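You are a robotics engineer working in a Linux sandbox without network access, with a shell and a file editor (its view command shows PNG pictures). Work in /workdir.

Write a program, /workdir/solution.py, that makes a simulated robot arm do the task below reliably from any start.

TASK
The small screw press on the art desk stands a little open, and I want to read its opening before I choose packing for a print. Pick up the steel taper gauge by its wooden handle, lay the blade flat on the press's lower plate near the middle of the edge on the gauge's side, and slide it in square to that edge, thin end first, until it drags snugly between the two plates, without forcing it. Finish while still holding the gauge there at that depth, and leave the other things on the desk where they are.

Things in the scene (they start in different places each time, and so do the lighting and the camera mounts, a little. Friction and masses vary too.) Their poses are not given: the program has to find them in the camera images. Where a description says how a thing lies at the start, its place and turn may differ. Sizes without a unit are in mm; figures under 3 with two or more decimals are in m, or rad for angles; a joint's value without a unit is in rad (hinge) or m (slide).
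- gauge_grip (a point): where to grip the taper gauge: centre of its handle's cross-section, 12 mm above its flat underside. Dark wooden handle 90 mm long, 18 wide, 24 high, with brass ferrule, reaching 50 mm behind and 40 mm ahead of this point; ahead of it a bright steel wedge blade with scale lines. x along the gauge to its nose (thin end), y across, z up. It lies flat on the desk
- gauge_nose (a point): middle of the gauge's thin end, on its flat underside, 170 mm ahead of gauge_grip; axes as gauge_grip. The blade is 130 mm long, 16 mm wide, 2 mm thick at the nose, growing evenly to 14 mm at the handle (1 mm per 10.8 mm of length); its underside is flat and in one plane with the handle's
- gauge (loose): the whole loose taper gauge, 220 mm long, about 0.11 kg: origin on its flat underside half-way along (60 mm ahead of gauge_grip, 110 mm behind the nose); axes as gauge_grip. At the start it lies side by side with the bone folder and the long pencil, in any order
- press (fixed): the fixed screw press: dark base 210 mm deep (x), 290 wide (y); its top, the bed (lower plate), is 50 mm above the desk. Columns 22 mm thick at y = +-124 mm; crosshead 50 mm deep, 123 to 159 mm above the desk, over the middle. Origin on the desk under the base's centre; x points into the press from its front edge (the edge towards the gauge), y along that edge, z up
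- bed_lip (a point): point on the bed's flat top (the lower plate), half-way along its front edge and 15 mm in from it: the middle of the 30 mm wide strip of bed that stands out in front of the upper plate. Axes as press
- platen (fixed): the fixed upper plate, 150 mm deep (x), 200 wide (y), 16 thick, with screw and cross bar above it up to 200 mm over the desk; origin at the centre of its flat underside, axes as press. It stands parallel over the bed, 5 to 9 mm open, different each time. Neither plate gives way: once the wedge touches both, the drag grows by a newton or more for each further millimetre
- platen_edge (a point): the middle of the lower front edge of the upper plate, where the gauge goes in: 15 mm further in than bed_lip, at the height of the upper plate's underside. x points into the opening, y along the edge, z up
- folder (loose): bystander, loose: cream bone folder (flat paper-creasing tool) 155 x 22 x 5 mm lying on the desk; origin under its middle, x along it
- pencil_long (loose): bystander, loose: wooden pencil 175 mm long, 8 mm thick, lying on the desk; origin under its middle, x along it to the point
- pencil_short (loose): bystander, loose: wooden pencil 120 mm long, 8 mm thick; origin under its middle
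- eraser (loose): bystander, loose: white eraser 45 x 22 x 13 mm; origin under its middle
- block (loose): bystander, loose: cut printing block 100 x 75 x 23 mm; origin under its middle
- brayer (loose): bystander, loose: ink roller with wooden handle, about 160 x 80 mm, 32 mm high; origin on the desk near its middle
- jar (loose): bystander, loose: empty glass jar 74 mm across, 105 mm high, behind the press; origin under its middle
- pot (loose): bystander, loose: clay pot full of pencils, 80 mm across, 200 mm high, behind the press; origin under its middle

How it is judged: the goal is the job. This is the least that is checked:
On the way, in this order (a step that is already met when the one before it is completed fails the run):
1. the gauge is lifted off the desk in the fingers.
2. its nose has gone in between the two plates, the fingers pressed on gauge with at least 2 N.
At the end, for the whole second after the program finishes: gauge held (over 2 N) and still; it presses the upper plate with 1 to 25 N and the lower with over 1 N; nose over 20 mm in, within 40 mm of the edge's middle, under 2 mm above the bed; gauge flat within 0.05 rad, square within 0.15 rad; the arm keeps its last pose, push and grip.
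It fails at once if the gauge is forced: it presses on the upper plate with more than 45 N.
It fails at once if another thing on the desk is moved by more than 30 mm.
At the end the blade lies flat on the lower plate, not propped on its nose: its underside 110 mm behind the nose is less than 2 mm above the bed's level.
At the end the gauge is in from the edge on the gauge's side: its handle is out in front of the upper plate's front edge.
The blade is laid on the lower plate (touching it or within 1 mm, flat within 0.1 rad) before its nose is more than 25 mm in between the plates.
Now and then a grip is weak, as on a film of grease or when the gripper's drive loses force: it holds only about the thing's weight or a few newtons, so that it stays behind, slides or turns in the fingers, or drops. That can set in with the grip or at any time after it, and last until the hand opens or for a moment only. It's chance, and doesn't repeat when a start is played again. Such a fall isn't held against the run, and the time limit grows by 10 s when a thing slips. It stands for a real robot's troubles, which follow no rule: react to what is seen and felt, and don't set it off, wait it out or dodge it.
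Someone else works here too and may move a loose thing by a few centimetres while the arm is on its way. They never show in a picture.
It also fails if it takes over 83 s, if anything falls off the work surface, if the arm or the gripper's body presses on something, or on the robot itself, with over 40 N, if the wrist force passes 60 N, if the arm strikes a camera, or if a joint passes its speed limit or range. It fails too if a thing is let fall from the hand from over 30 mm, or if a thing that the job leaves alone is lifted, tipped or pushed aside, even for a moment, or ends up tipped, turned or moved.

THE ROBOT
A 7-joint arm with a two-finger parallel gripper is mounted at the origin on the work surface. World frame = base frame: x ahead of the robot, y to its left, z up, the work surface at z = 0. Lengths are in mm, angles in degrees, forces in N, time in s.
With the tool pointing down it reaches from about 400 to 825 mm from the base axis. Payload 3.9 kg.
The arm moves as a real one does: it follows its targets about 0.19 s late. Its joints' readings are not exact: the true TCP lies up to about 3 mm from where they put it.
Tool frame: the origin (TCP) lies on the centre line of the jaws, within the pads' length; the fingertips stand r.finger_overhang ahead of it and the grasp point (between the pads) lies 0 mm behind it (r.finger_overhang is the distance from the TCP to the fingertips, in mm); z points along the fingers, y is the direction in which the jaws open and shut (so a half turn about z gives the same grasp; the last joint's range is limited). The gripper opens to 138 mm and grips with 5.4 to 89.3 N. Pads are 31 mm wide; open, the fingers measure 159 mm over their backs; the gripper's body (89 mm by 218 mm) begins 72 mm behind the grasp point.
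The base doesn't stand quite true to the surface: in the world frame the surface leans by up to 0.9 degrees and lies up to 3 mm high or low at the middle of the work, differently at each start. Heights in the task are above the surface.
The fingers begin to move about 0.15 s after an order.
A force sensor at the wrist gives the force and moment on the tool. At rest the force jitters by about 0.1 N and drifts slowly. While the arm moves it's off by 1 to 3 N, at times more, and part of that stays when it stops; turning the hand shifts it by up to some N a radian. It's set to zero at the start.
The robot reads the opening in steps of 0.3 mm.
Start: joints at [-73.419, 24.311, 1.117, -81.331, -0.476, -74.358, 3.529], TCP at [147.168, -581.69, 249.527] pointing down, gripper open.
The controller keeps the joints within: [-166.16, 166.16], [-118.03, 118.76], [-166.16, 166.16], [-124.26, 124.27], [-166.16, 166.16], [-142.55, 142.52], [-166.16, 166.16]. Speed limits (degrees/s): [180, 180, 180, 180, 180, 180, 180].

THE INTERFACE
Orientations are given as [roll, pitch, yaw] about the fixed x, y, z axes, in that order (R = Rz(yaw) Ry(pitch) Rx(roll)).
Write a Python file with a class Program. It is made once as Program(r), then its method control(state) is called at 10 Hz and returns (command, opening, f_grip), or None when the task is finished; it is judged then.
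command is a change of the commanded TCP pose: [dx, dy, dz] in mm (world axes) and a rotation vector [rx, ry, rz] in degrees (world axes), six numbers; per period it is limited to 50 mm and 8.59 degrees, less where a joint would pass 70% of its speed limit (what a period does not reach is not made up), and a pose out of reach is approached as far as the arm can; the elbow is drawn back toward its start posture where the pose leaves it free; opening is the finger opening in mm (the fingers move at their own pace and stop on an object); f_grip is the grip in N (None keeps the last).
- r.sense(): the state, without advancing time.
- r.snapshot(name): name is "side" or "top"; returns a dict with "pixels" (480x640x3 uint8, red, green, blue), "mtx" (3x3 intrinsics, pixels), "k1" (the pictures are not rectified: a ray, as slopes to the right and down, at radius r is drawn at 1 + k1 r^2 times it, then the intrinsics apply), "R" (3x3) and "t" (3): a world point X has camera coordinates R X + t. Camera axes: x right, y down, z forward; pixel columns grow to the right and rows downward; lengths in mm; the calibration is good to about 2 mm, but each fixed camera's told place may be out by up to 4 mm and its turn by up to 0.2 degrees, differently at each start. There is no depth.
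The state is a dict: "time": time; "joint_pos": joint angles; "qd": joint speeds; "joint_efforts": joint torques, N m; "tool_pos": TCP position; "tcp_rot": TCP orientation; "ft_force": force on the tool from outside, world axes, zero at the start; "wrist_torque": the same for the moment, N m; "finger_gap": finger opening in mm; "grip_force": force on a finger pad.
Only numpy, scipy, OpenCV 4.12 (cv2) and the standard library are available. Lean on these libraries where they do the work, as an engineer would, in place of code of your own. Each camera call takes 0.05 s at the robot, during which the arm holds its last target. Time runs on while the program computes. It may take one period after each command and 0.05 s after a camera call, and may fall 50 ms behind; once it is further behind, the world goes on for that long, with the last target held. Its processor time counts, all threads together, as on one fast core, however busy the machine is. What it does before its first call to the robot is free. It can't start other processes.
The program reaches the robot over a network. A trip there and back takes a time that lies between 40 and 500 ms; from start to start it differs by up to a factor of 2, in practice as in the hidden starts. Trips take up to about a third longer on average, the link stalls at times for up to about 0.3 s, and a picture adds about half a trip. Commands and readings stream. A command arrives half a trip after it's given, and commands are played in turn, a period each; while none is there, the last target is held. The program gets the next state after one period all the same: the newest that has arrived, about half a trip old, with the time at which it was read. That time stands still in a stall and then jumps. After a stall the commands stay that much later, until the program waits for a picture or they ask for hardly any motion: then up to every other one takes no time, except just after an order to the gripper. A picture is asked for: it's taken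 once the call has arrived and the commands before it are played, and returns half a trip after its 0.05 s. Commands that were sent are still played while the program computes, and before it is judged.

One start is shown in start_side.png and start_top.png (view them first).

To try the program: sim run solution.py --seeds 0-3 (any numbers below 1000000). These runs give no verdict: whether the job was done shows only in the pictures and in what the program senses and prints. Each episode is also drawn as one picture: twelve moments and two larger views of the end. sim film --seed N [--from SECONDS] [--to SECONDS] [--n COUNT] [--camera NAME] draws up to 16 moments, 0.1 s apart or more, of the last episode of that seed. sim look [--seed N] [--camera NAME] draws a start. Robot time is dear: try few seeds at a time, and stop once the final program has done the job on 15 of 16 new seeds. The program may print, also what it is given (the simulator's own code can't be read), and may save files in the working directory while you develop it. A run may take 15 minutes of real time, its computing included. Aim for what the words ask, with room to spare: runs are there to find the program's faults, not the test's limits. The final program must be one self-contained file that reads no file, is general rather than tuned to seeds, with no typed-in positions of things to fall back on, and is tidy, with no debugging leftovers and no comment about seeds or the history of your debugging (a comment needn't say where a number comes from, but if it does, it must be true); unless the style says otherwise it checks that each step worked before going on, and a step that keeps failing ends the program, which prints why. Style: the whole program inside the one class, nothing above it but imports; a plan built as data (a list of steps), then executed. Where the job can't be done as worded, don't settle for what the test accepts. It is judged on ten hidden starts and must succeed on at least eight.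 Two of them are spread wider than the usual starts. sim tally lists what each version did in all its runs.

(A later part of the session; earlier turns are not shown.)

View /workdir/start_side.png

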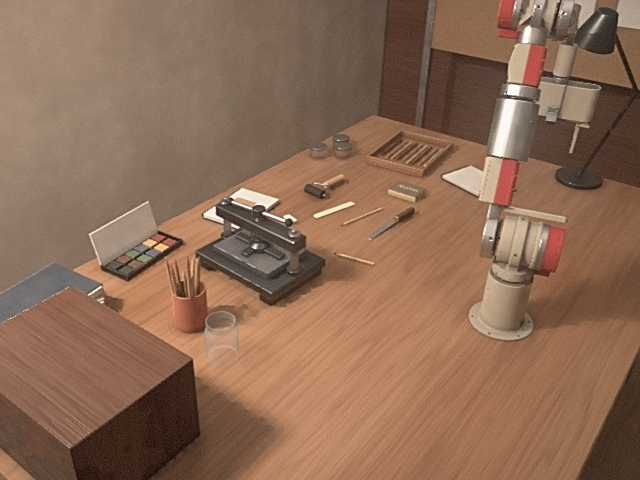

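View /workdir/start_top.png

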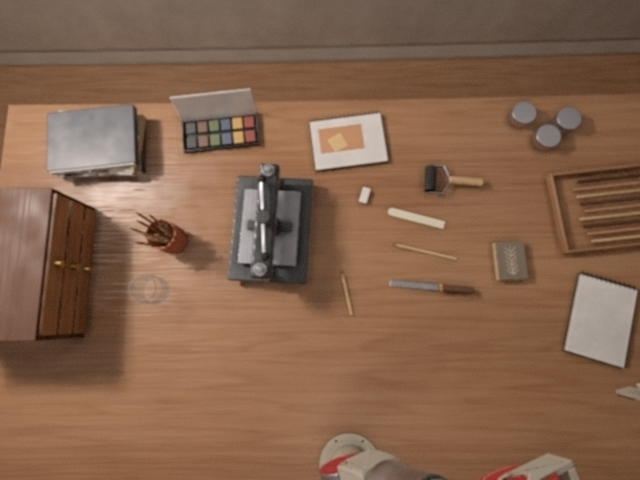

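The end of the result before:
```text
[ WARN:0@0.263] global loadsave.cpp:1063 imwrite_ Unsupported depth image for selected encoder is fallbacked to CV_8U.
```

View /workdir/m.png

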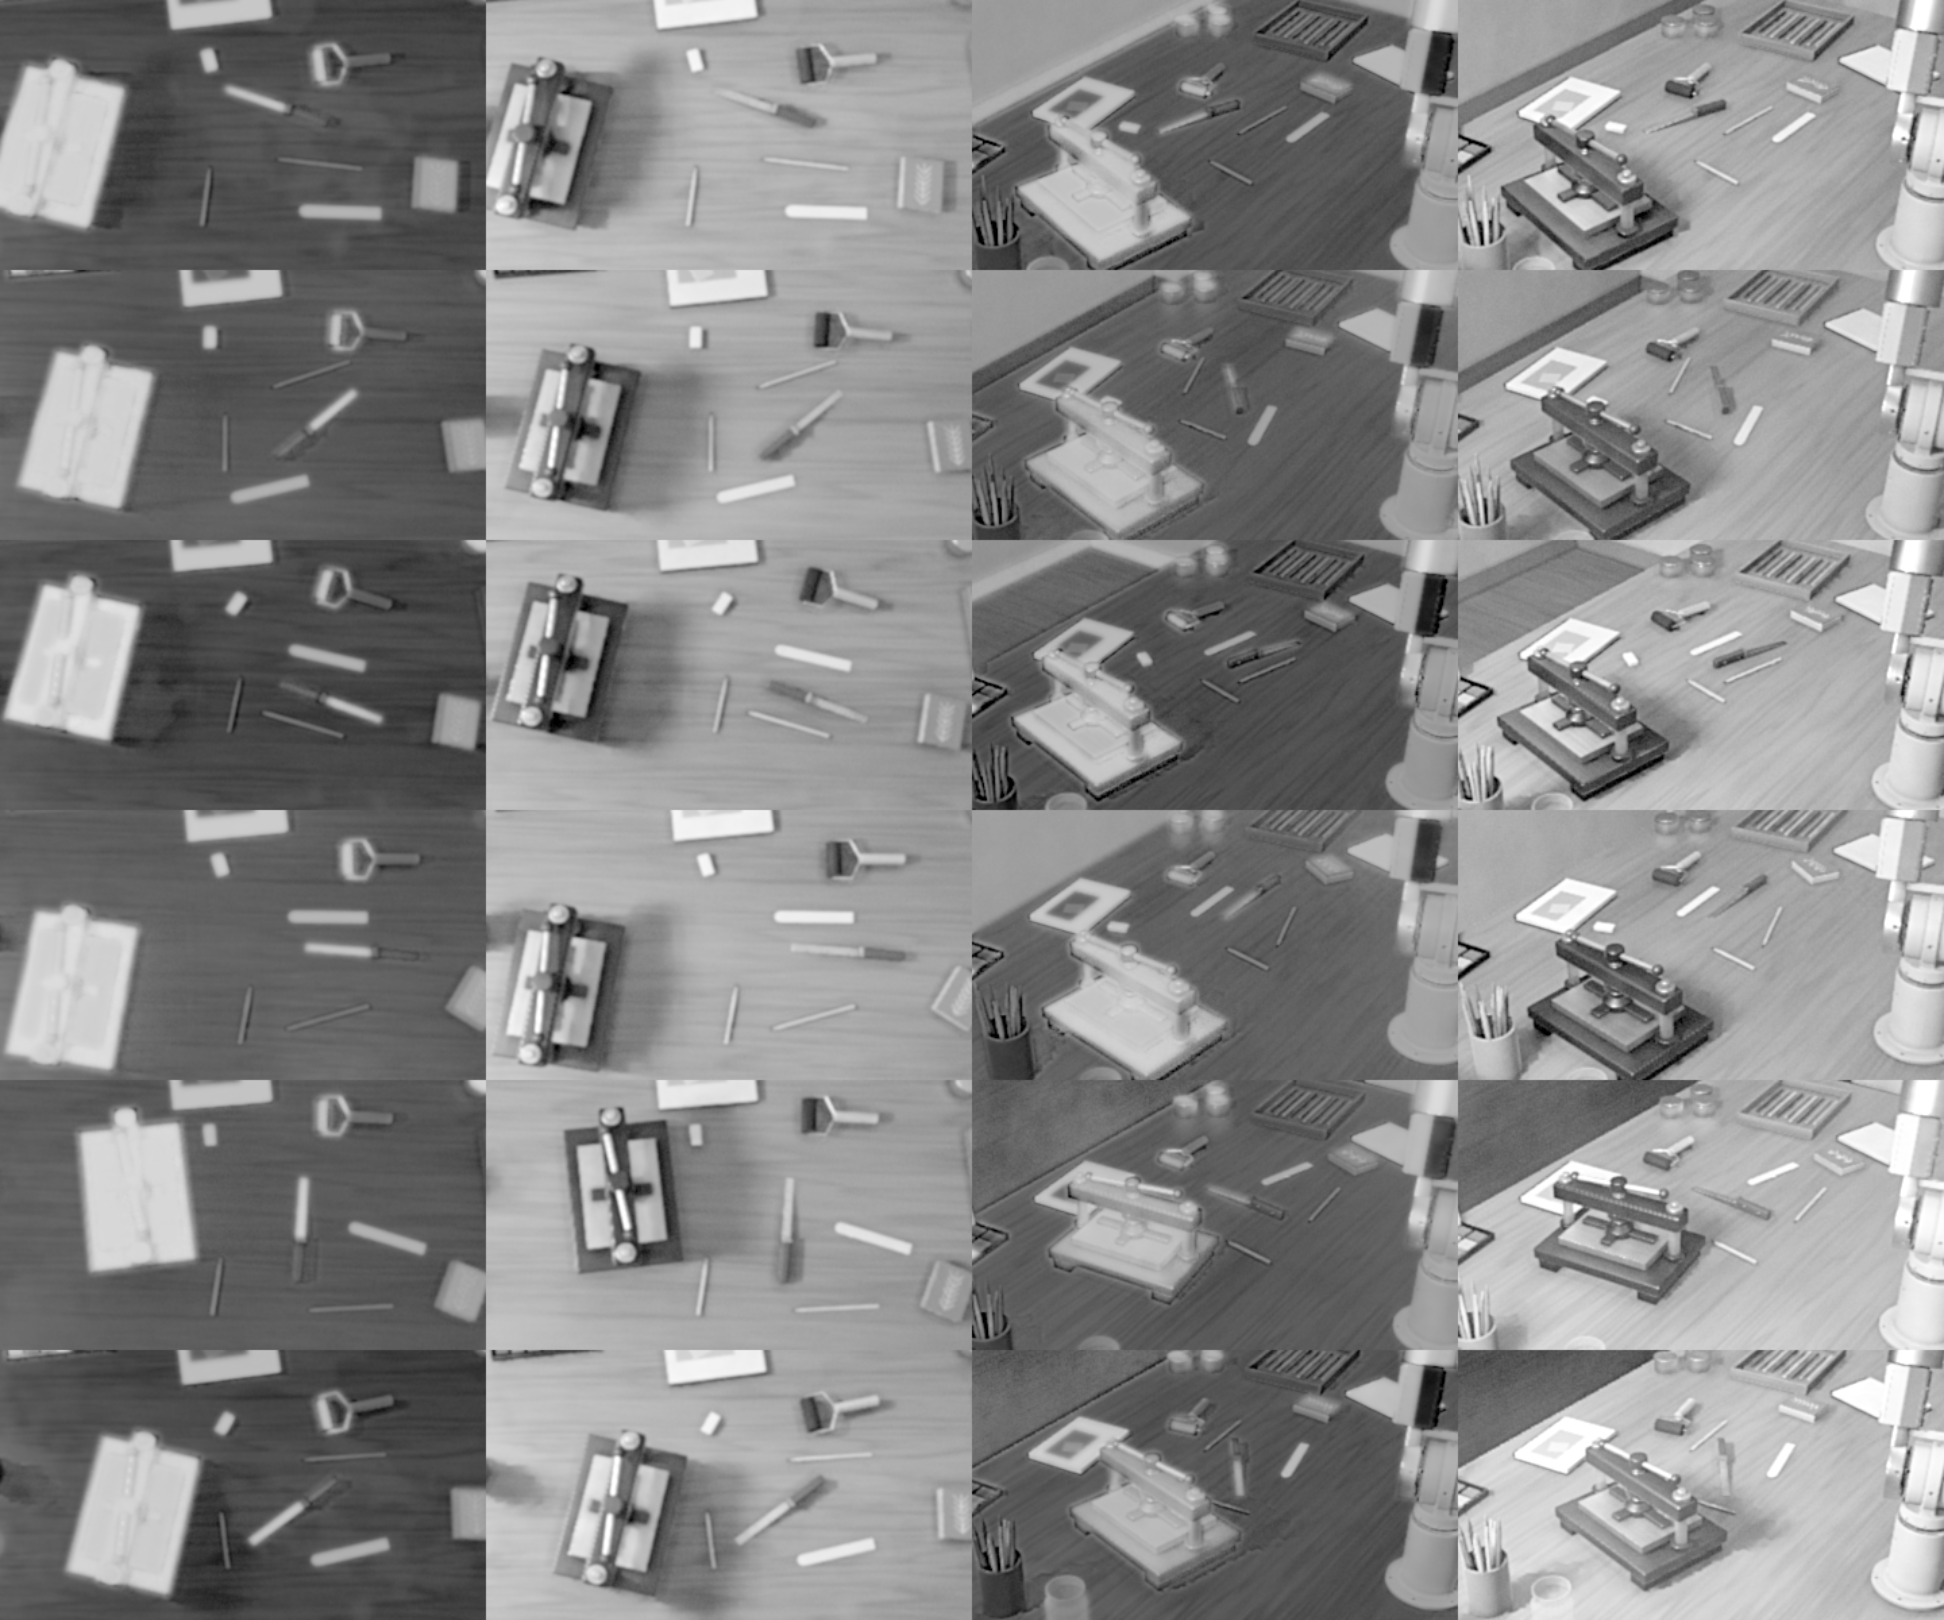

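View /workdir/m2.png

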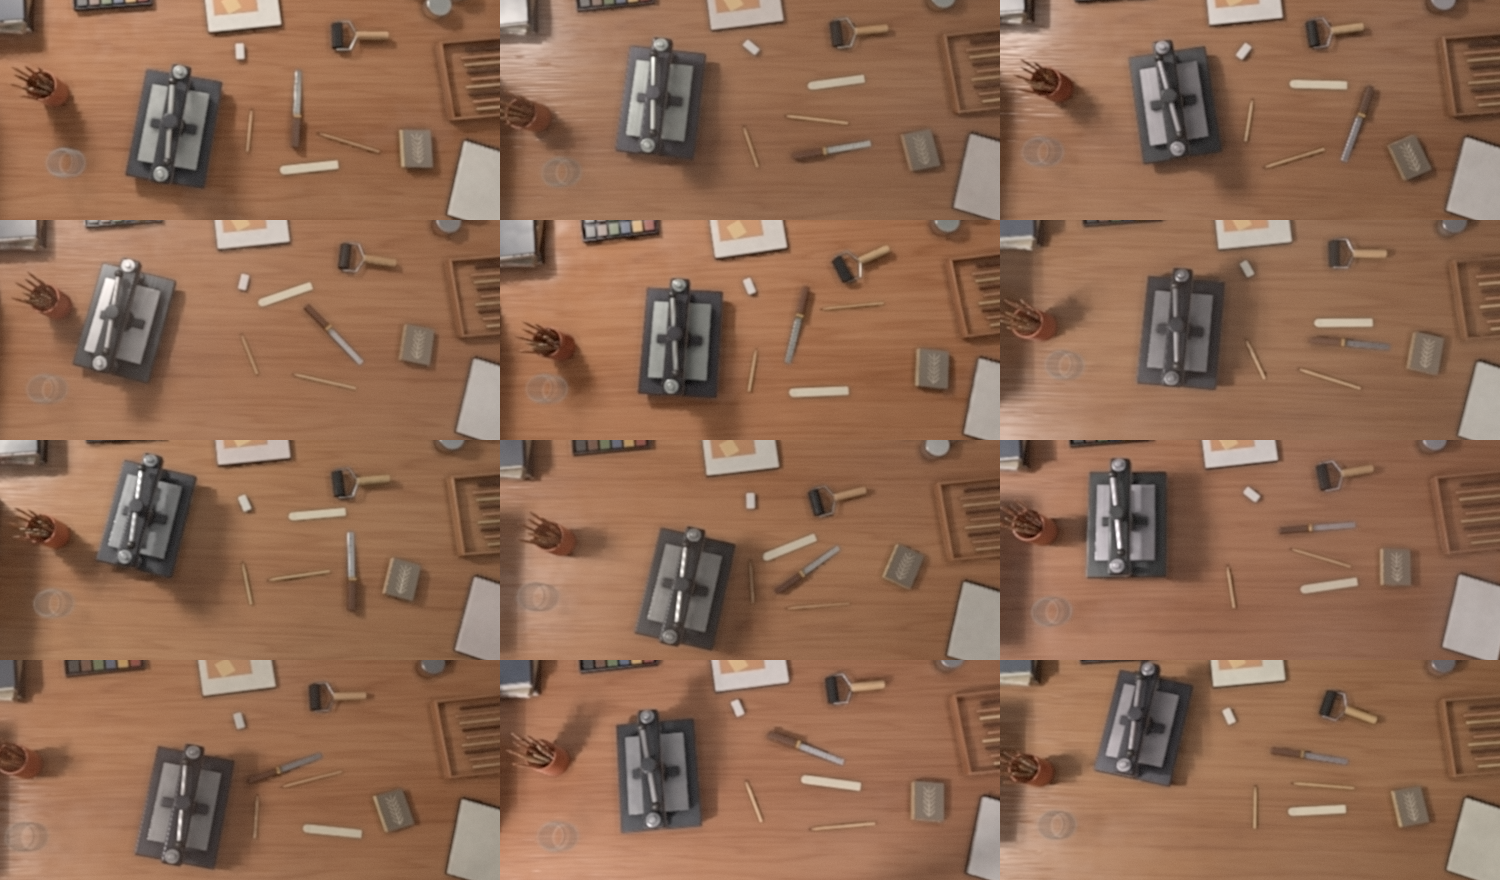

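```bash
cd /workdir; cat > vis.py <<'E'
import cv2, numpy as np
from scipy.optimize import minimize
class V:
    @staticmethod
    def prepare(cam):
        logs = np.log(cv2.GaussianBlur(cam["pixels"].astype(np.float32), (0, 0), 0.6) + 8)
        cam["grey"] = logs[..., 2] - logs[..., 0]
        cam["light"] = logs.mean(axis=2)
        return cam
    @staticmethod
    def project(cam, points):
        rays = points @ cam["R"].T + cam["t"]
        slopes = rays[..., :2] / rays[..., 2:]
        slopes *= 1 + cam["k1"] * (slopes ** 2).sum(axis=-1, keepdims=True)
        return (slopes @ cam["mtx"][:2, :2].T + cam["mtx"][:2, 2]).astype(np.float32)
    def sample(self, cam, channel, points):
        return cv2.remap(cam[channel], self.project(cam, points), None, cv2.INTER_LINEAR, borderMode=cv2.BORDER_REPLICATE)
    @staticmethod
    def place(poses, model):
        x, y, yaw = np.atleast_2d(poses).T[:, :, None]
        c, s = np.cos(np.radians(yaw)), np.sin(np.radians(yaw))
        u, v, z = np.asarray(model, float).T
        return np.stack([x + c * u - s * v, y + s * u + c * v, z + 0 * x], axis=-1)
    def ridge(self, cam, channel, poses, xs, zs, flank):
        return [self.sample(cam, channel, self.place(poses, np.c_[xs, 0 * xs + y, zs])) for y in (0, -flank, flank)]
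    def gauge_score(self, cam, poses):
        xs=np.linspace(50,160,6)
        mid,a,b=self.ridge(cam,'grey',poses,xs,2+(170-xs)/10.83,16)
        blade=np.clip((mid-np.maximum(a,b))/0.45,-.5,1).mean(1)
        gb=mid.mean(1)
        xs=np.linspace(-38,20,4)
        mid,a,b=self.ridge(cam,'light',poses,xs,0*xs+20,19)
        handle=np.clip(((a+b)/2-mid)/0.25,-.5,1).mean(1)
        gh=self.sample(cam,'grey',self.place(poses,np.c_[xs,0*xs,0*xs+20])).mean(1)
        return blade,handle,np.clip((gb-gh)/.3,0,1)
    def desk_grid(self, z, step):
        x, y = np.meshgrid(np.arange(200, 950, step), np.arange(-750, 750, step), indexing="ij")
        return np.stack([x, y, 0 * x + z], axis=-1).astype(float)
    def find_gauge(self, cam):
        grid=self.desk_grid(8,4)
        grey=self.sample(cam,'grey',grid)
        thin=cv2.morphologyEx(grey,cv2.MORPH_TOPHAT,cv2.getStructuringElement(cv2.MORPH_ELLIPSE,(9,9)))
        spots=grid[(thin>0.25)&(np.hypot(grid[...,0],grid[...,1])<900)][:,:2]
        found=[]
        for yaw in range(0,360,6):
            poses=np.c_[spots-105*np.array([np.cos(np.radians(yaw)),np.sin(np.radians(yaw))]),np.full(len(spots),yaw)]
            s=np.clip(self.gauge_score(cam,poses),0,1).prod(0)
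            found.append((s.max(),poses[s.argmax()]))
        found.sort(key=lambda f:-f[0])
        s,p=found[0]
        other=[f[0] for f in found if np.hypot(*(f[1]-p)[:2])>50]
        return self.fit(lambda q:self.outline(cam,'grey',q,self.blade_edges(0)),p),s,max(other+[0]),len(spots)
    @staticmethod
    def blade_edges(z0):
        pts=[(x,8*s,z0+2+(170-x)/10.83,0,s,0) for x in np.linspace(48,162,12) for s in(-1,1)]
        pts+=[(x,y,z0+z,n,0,0) for x,z,n in((170,2,1),(40,14,-1)) for y in(-4,-2,0,2,4)]
        return np.array(pts)
    def outline(self,cam,channel,poses,edges,reach=3.5):
        inside=self.sample(cam,channel,self.place(poses,edges[:,:3]-reach*edges[:,3:]))
        outside=self.sample(cam,channel,self.place(poses,edges[:,:3]+reach*edges[:,3:]))
        return np.clip(inside-outside,-.2,.7).mean(1)
    @staticmethod
    def fit(score,pose,span=(15,15,8)):
        steps=np.stack(np.meshgrid(*[np.linspace(-1,1,9)]*3),-1).reshape(-1,3)*span
        for scale in (1,.35,.12,.04):
            poses=pose+steps*scale
            s=score(poses); pose=poses[s.argmax()]
        return pose,s.max()
    @staticmethod
    def rectangle(hx,hy,z):
        pts=[(s*hx,y*hy,z,s,0,0) for y in np.linspace(-.9,.9,12) for s in(-1,1)]
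        pts+=[(x*hx,s*hy,z,0,s,0) for x in (-.9,-.75,-.6,.6,.75,.9) for s in(-1,1)]
        return np.array(pts)
    def find_press(self,cam):
        grid=self.desk_grid(50,5)
        grey=self.sample(cam,'grey',grid)
        wood=np.median(grey)
        mask=cv2.morphologyEx((grey>wood+0.35).astype(np.uint8),cv2.MORPH_OPEN,np.ones((9,9),np.uint8))
        full=cv2.blur(mask.astype(np.float32),(41,41))
        peaks=(full==cv2.dilate(full,np.ones((31,31))))&(full>.7)
        n,lab,st,cen=cv2.connectedComponentsWithStats(peaks.astype(np.uint8))
        base,platen=self.rectangle(105,145,48),self.rectangle(75,100,73)
        def score(q,reach): return self.outline(cam,'grey',q,base,reach)+self.outline(cam,'light',q,platen,reach)
        out=[]
        offs=np.stack(np.meshgrid(np.arange(-40,41,10),np.arange(-40,41,10),np.arange(0,180,6)),-1).reshape(-1,3)
        for c in cen[1:]:
            poses=offs+np.r_[grid[int(c[1]),int(c[0]),:2],0]
            s=score(poses,10); out.append((s.max(),poses[s.argmax()]))
        out.sort(key=lambda f:-f[0])
        p,s=self.fit(lambda q:score(q,4),out[0][1],(10,10,5))
        pb,_=self.fit(lambda q:self.outline(cam,'grey',q,base),p,(5,5,2))
        pp,_=self.fit(lambda q:self.outline(cam,'light',q,platen),p,(5,5,2))
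        return p,s,[round(float(o[0]),2) for o in out],pb-p,pp-p
if __name__=='__main__':
    import pickle,glob,time
    np.set_printoptions(precision=2,suppress=True,linewidth=200)
    v=V();ims=[]
    cams=[pickle.load(open(f,'rb'))['top'] for f in sorted(glob.glob('data/c*.pkl'))]
    for i in range(17,30): cams.append(dict(cams[0],pixels=cv2.imread(f'pics/look_{i}.png')[...,::-1]))
    for c in cams:
        t=time.process_time();v.prepare(c);g=v.find_gauge(c);t1=time.process_time();p=v.find_press(c)
        print(g,p,round(t1-t,2),round(time.process_time()-t1,2))
        im=cv2.resize(c['pixels'][...,::-1],None,fx=2,fy=2)
        for pose,e in((g[0][0],v.blade_edges(0)),(p[0],v.rectangle(105,145,50)),(p[0],v.rectangle(75,100,73))):
            for q in v.project(c,v.place(pose,e[:,:3]))[0]: cv2.circle(im,(int(q[0]*2+1),int(q[1]*2+1)),1,(0,255,0),-1)
        ims.append(im[270:670,330:1030])
    cv2.imwrite('m.png',np.vstack([np.hstack(ims[i*3:i*3+3]) for i in range(4)]))
E
python3 vis.py | sed 's/np.float32//g;s/array//g'
```

View /workdir/m.png

```text
((([ 599.95, -182.21,   68.9 ]), (0.23710209)), (0.85076016), (0.33639258), 688) (([539.42, 308.82,  76.04]), (0.8297676), [1.07, 0.34], ([2.11, 0.  , 0.16]), ([-0.05, -0.39,  0.06])) 0.64 0.34
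((([ 638.09, -115.4 ,  237.46]), (0.23685427)), (0.8292846), (0.17522058), 627) (([562.9 , 199.9 , 103.01]), (0.8354367), [1.11, 1.06, 1.04, 0.25], ([-0.96,  0.69, -0.19]), ([-0.05,  0.05, -0.1 ])) 0.58 0.48
((([ 491.25, -145.68,  309.68]), (0.24576867)), (0.7964526), (0.18402672), 554) (([511.07, 271.43,  77.51]), (0.7688597), [1.07, 0.22], ([4.29, 0.54, 0.13]), ([-0.24, -0.3 ,  0.06])) 0.46 0.33
((([ 472.07, -288.86,   85.6 ]), (0.23759043)), (0.6572123), (0.14227836), 589) (([463.78, 268.82,  92.5 ]), (0.85423136), [1.07, 1.04, 0.26], ([-4.71,  0.95, -0.08]), ([ 0.2 , -0.54, -0.18])) 0.4 0.24
((([ 534.11, -183.65,  250.98]), (0.2638973)), (0.83715415), (0.27854195), 780) (([583.57, 278.82,  78.05]), (0.8354685), [1.24, 0.3], ([-6.02,  1.65, -0.65]), ([ 0.01, -0.39,  0.08])) 0.53 0.29
((([ 515.18, -151.29,  261.22]), (0.23092915)), (0.78366584), (0.1625622), 650) (([471.62, 237.5 ,  83.51]), (0.84433883), [1.11, 1.09, 0.39], ([ 3.41, -3.75, -0.04]), ([-0.2 , -0.49, -0.04])) 0.55 0.42
((([ 549.11, -329.56,   85.86]), (0.23132998)), (0.81713057), (0.16350073), 622) (([460.4 , 296.12,  82.26]), (0.7974505), [1.02, 0.29], ([2.82, 0.81, 0.31]), ([-0.38, -0.59,  0.  ])) 0.49 0.17
((([ 478.41, -295.88,    8.54]), (0.23435245)), (0.44112325), (0.1999857), 626) (([560.1 , 196.18,  86.5 ]), (0.7583897), [1.0, 0.24], ([ 4.19, -5.34, -0.28]), ([0.24, 0.34, 0.1 ])) 0.46 0.23
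((([ 476.36, -179.99,   -4.72]), (0.24204321)), (0.6688002), (0.3862354), 652) (([592.6 , 149.9 ,  97.91]), (0.8845586), [1.09, 0.31], ([3.95, 3.7 , 0.57]), ([-0.35, -0.05,  0.23])) 0.31 0.22
((([ 627.51, -177.96,   87.92]), (0.25505292)), (0.79351586), (0.17841344), 669) (([515.77, 131.08,  97.89]), (0.89722335), [1.07, 0.27], ([ 2.74, -1.29, -0.51]), ([ 0.05, -0.44, -0.07])) 0.31 0.23
((([ 538.55, -190.08,  125.28]), (0.28703284)), (0.73241997), (0.4450319), 809) (([496.93, 180.97,  76.61]), (0.8900603), [1.18, 1.09, 0.24], ([ 4.24, -1.01,  0.13]), ([-0.59, -0.59, -0.1 ])) 0.33 0.25
((([ 518.86, -259.84,   85.22]), (0.24826495)), (0.9358508), (0.15506954), 571) (([579.12, 171.32,  79.69]), (0.70127743), [0.97, 0.24], ([3.89, 1.11, 0.17]), ([-0.1 , -0.1 , -0.07])) 0.26 0.22
((([ 501.65, -155.36,   -3.38]), (0.23857069)), (0.6633558), (0.367408), 805) (([511.72, 169.15,  79.91]), (0.9148966), [1.16, 0.34], ([ 1.93, -1.45,  0.81]), ([-0.23, -0.49, -0.02])) 0.47 0.23
((([ 442.53, -188.46,  279.46]), (0.26189122)), (0.7170916), (0.17471641), 468) (([580.1 , 205.3 ,  83.39]), (0.7945874), [1.03, 0.93, 0.27], ([ 4.05, -0.45,  0.2 ]), ([ 0.29, -0.05,  0.06])) 0.24 0.32
((([ 573.58, -343.74,  156.36]), (0.24365628)), (0.4882708), (0.18409768), 699) (([573.57, 170.4 ,  98.64]), (0.8420311), [0.97, 0.4], ([ 1.71, -0.4 ,  0.38]), ([-0.39, -0.49,  0.07])) 0.39 0.23
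((([ 591.34, -215.73,  223.6 ]), (0.24624427)), (0.9061141), (0.19649157), 473) (([579.8 , 301.82,  75.6 ]), (0.76625925), [0.94, 0.9, 0.24], ([-2.46,  0.96,  0.07]), ([ 0.39, -0.39, -0.05])) 0.26 0.35
((([ 632.06, -174.55,  165.1 ]), (0.27843064)), (0.9101218), (0.2577949), 776) (([526.25, 153.47,  86.11]), (0.8767796), [1.1, 0.46, 0.3, 0.3, 0.25, 0.15], ([ 6.33, -1.97, -0.49]), ([-0.1 , -0.1 ,  0.14])) 0.4 0.43
((([ 529.36, -237.83,  264.62]), (0.1848687)), (0.36954907), (0.12039518), 396) (([551.83, 151.73,  84.86]), (0.7321554), [0.96, 0.28], ([ 4.75, -2.06, -0.39]), ([-0.39,  0.  , -0.09])) 0.22 0.22
((([ 442.55, -299.1 ,   -2.82]), (0.24938917)), (0.5397762), (0.44667208), 677) (([646.17, 244.53,  76.11]), (0.78651595), [0.91, 0.39], ([ 2.11, -0.81, -0.11]), ([-1.64,  0.  ,  0.09])) 0.34 0.21
((([ 470.98, -134.78,  305.06]), (0.2533895)), (0.8125294), (0.17611669), 522) (([457.97, 139.33,  76.9 ]), (0.7242087), [0.94, 0.25], ([ 7.15, -1.2 ,  0.52]), ([ 0.05, -0.1 ,  0.09])) 0.28 0.21
((([ 616.7 , -153.43,  275.1 ]), (0.19923702)), (0.66163296), (0.11120506), 497) (([629.02, 296.32,  90.44]), (0.78931594), [1.1, 0.24], ([4.09, 2.75, 0.34]), ([-0.64, -0.49, -0.29])) 0.34 0.26
((([544.29, -66.98, 290.24]), (0.2349447)), (0.7636936), (0.21687162), 518) (([460.88, 140.2 ,  78.59]), (0.71296895), [0.95, 0.17], ([5.74, 1.75, 0.58]), ([ 0.05, -0.34,  0.25])) 0.56 0.35
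((([ 642.08, -130.38,  248.98]), (0.26116347)), (0.6606954), (0.16239987), 713) (([546.27, 213.68,  94.5 ]), (0.8296369), [1.09, 0.3, 0.23], ([-3.31, -1.54, -0.19]), ([ 0.  , -0.29, -0.11])) 0.61 0.4
((([ 608.75, -132.21,  261.38]), (0.2243706)), (0.8076441), (0.13636822), 631) (([673.83, 252.5 ,  77.18]), (0.8356174), [1.11, 0.24], ([ 3.75, -2.65, -0.61]), ([-0.15, -0.24,  0.19])) 0.58 0.36
((([ 346.04, -386.82,   83.84]), (0.29958972)), (0.9970115), (0.21748522), 839) (([529.42, 172.6 ,  88.08]), (0.88030326), [1.13, 0.25], ([6.46, 1.45, 1.33]), ([-0.71, -0.15,  0.25])) 0.54 0.25
```

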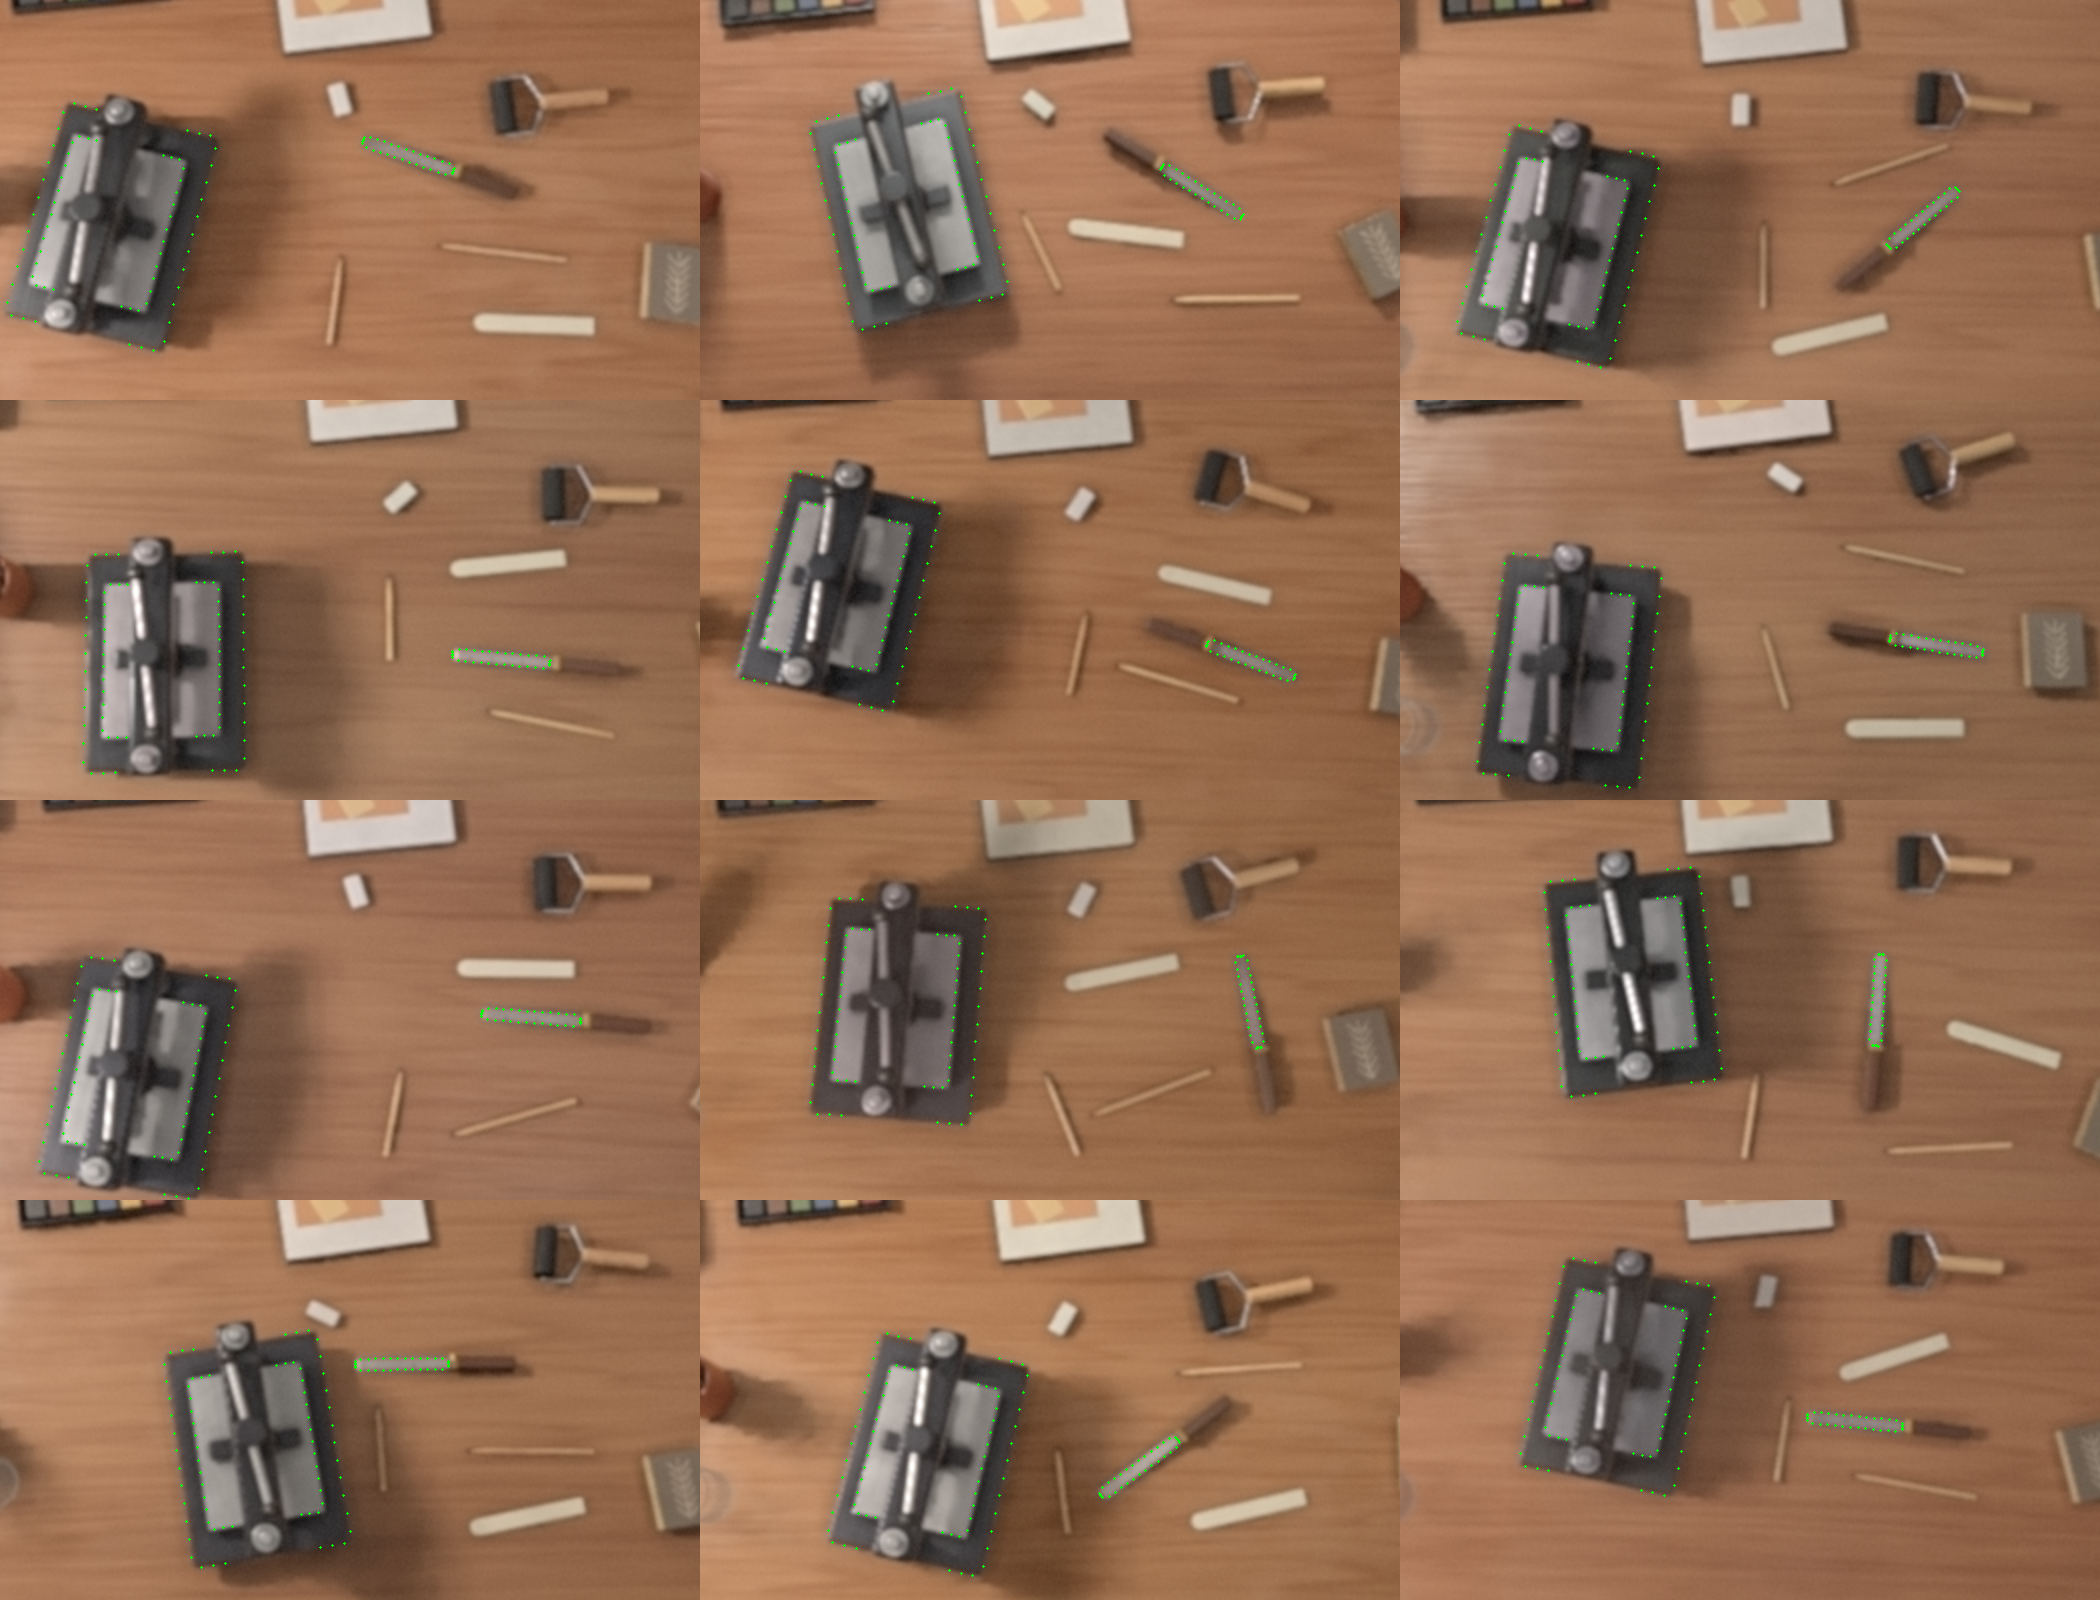

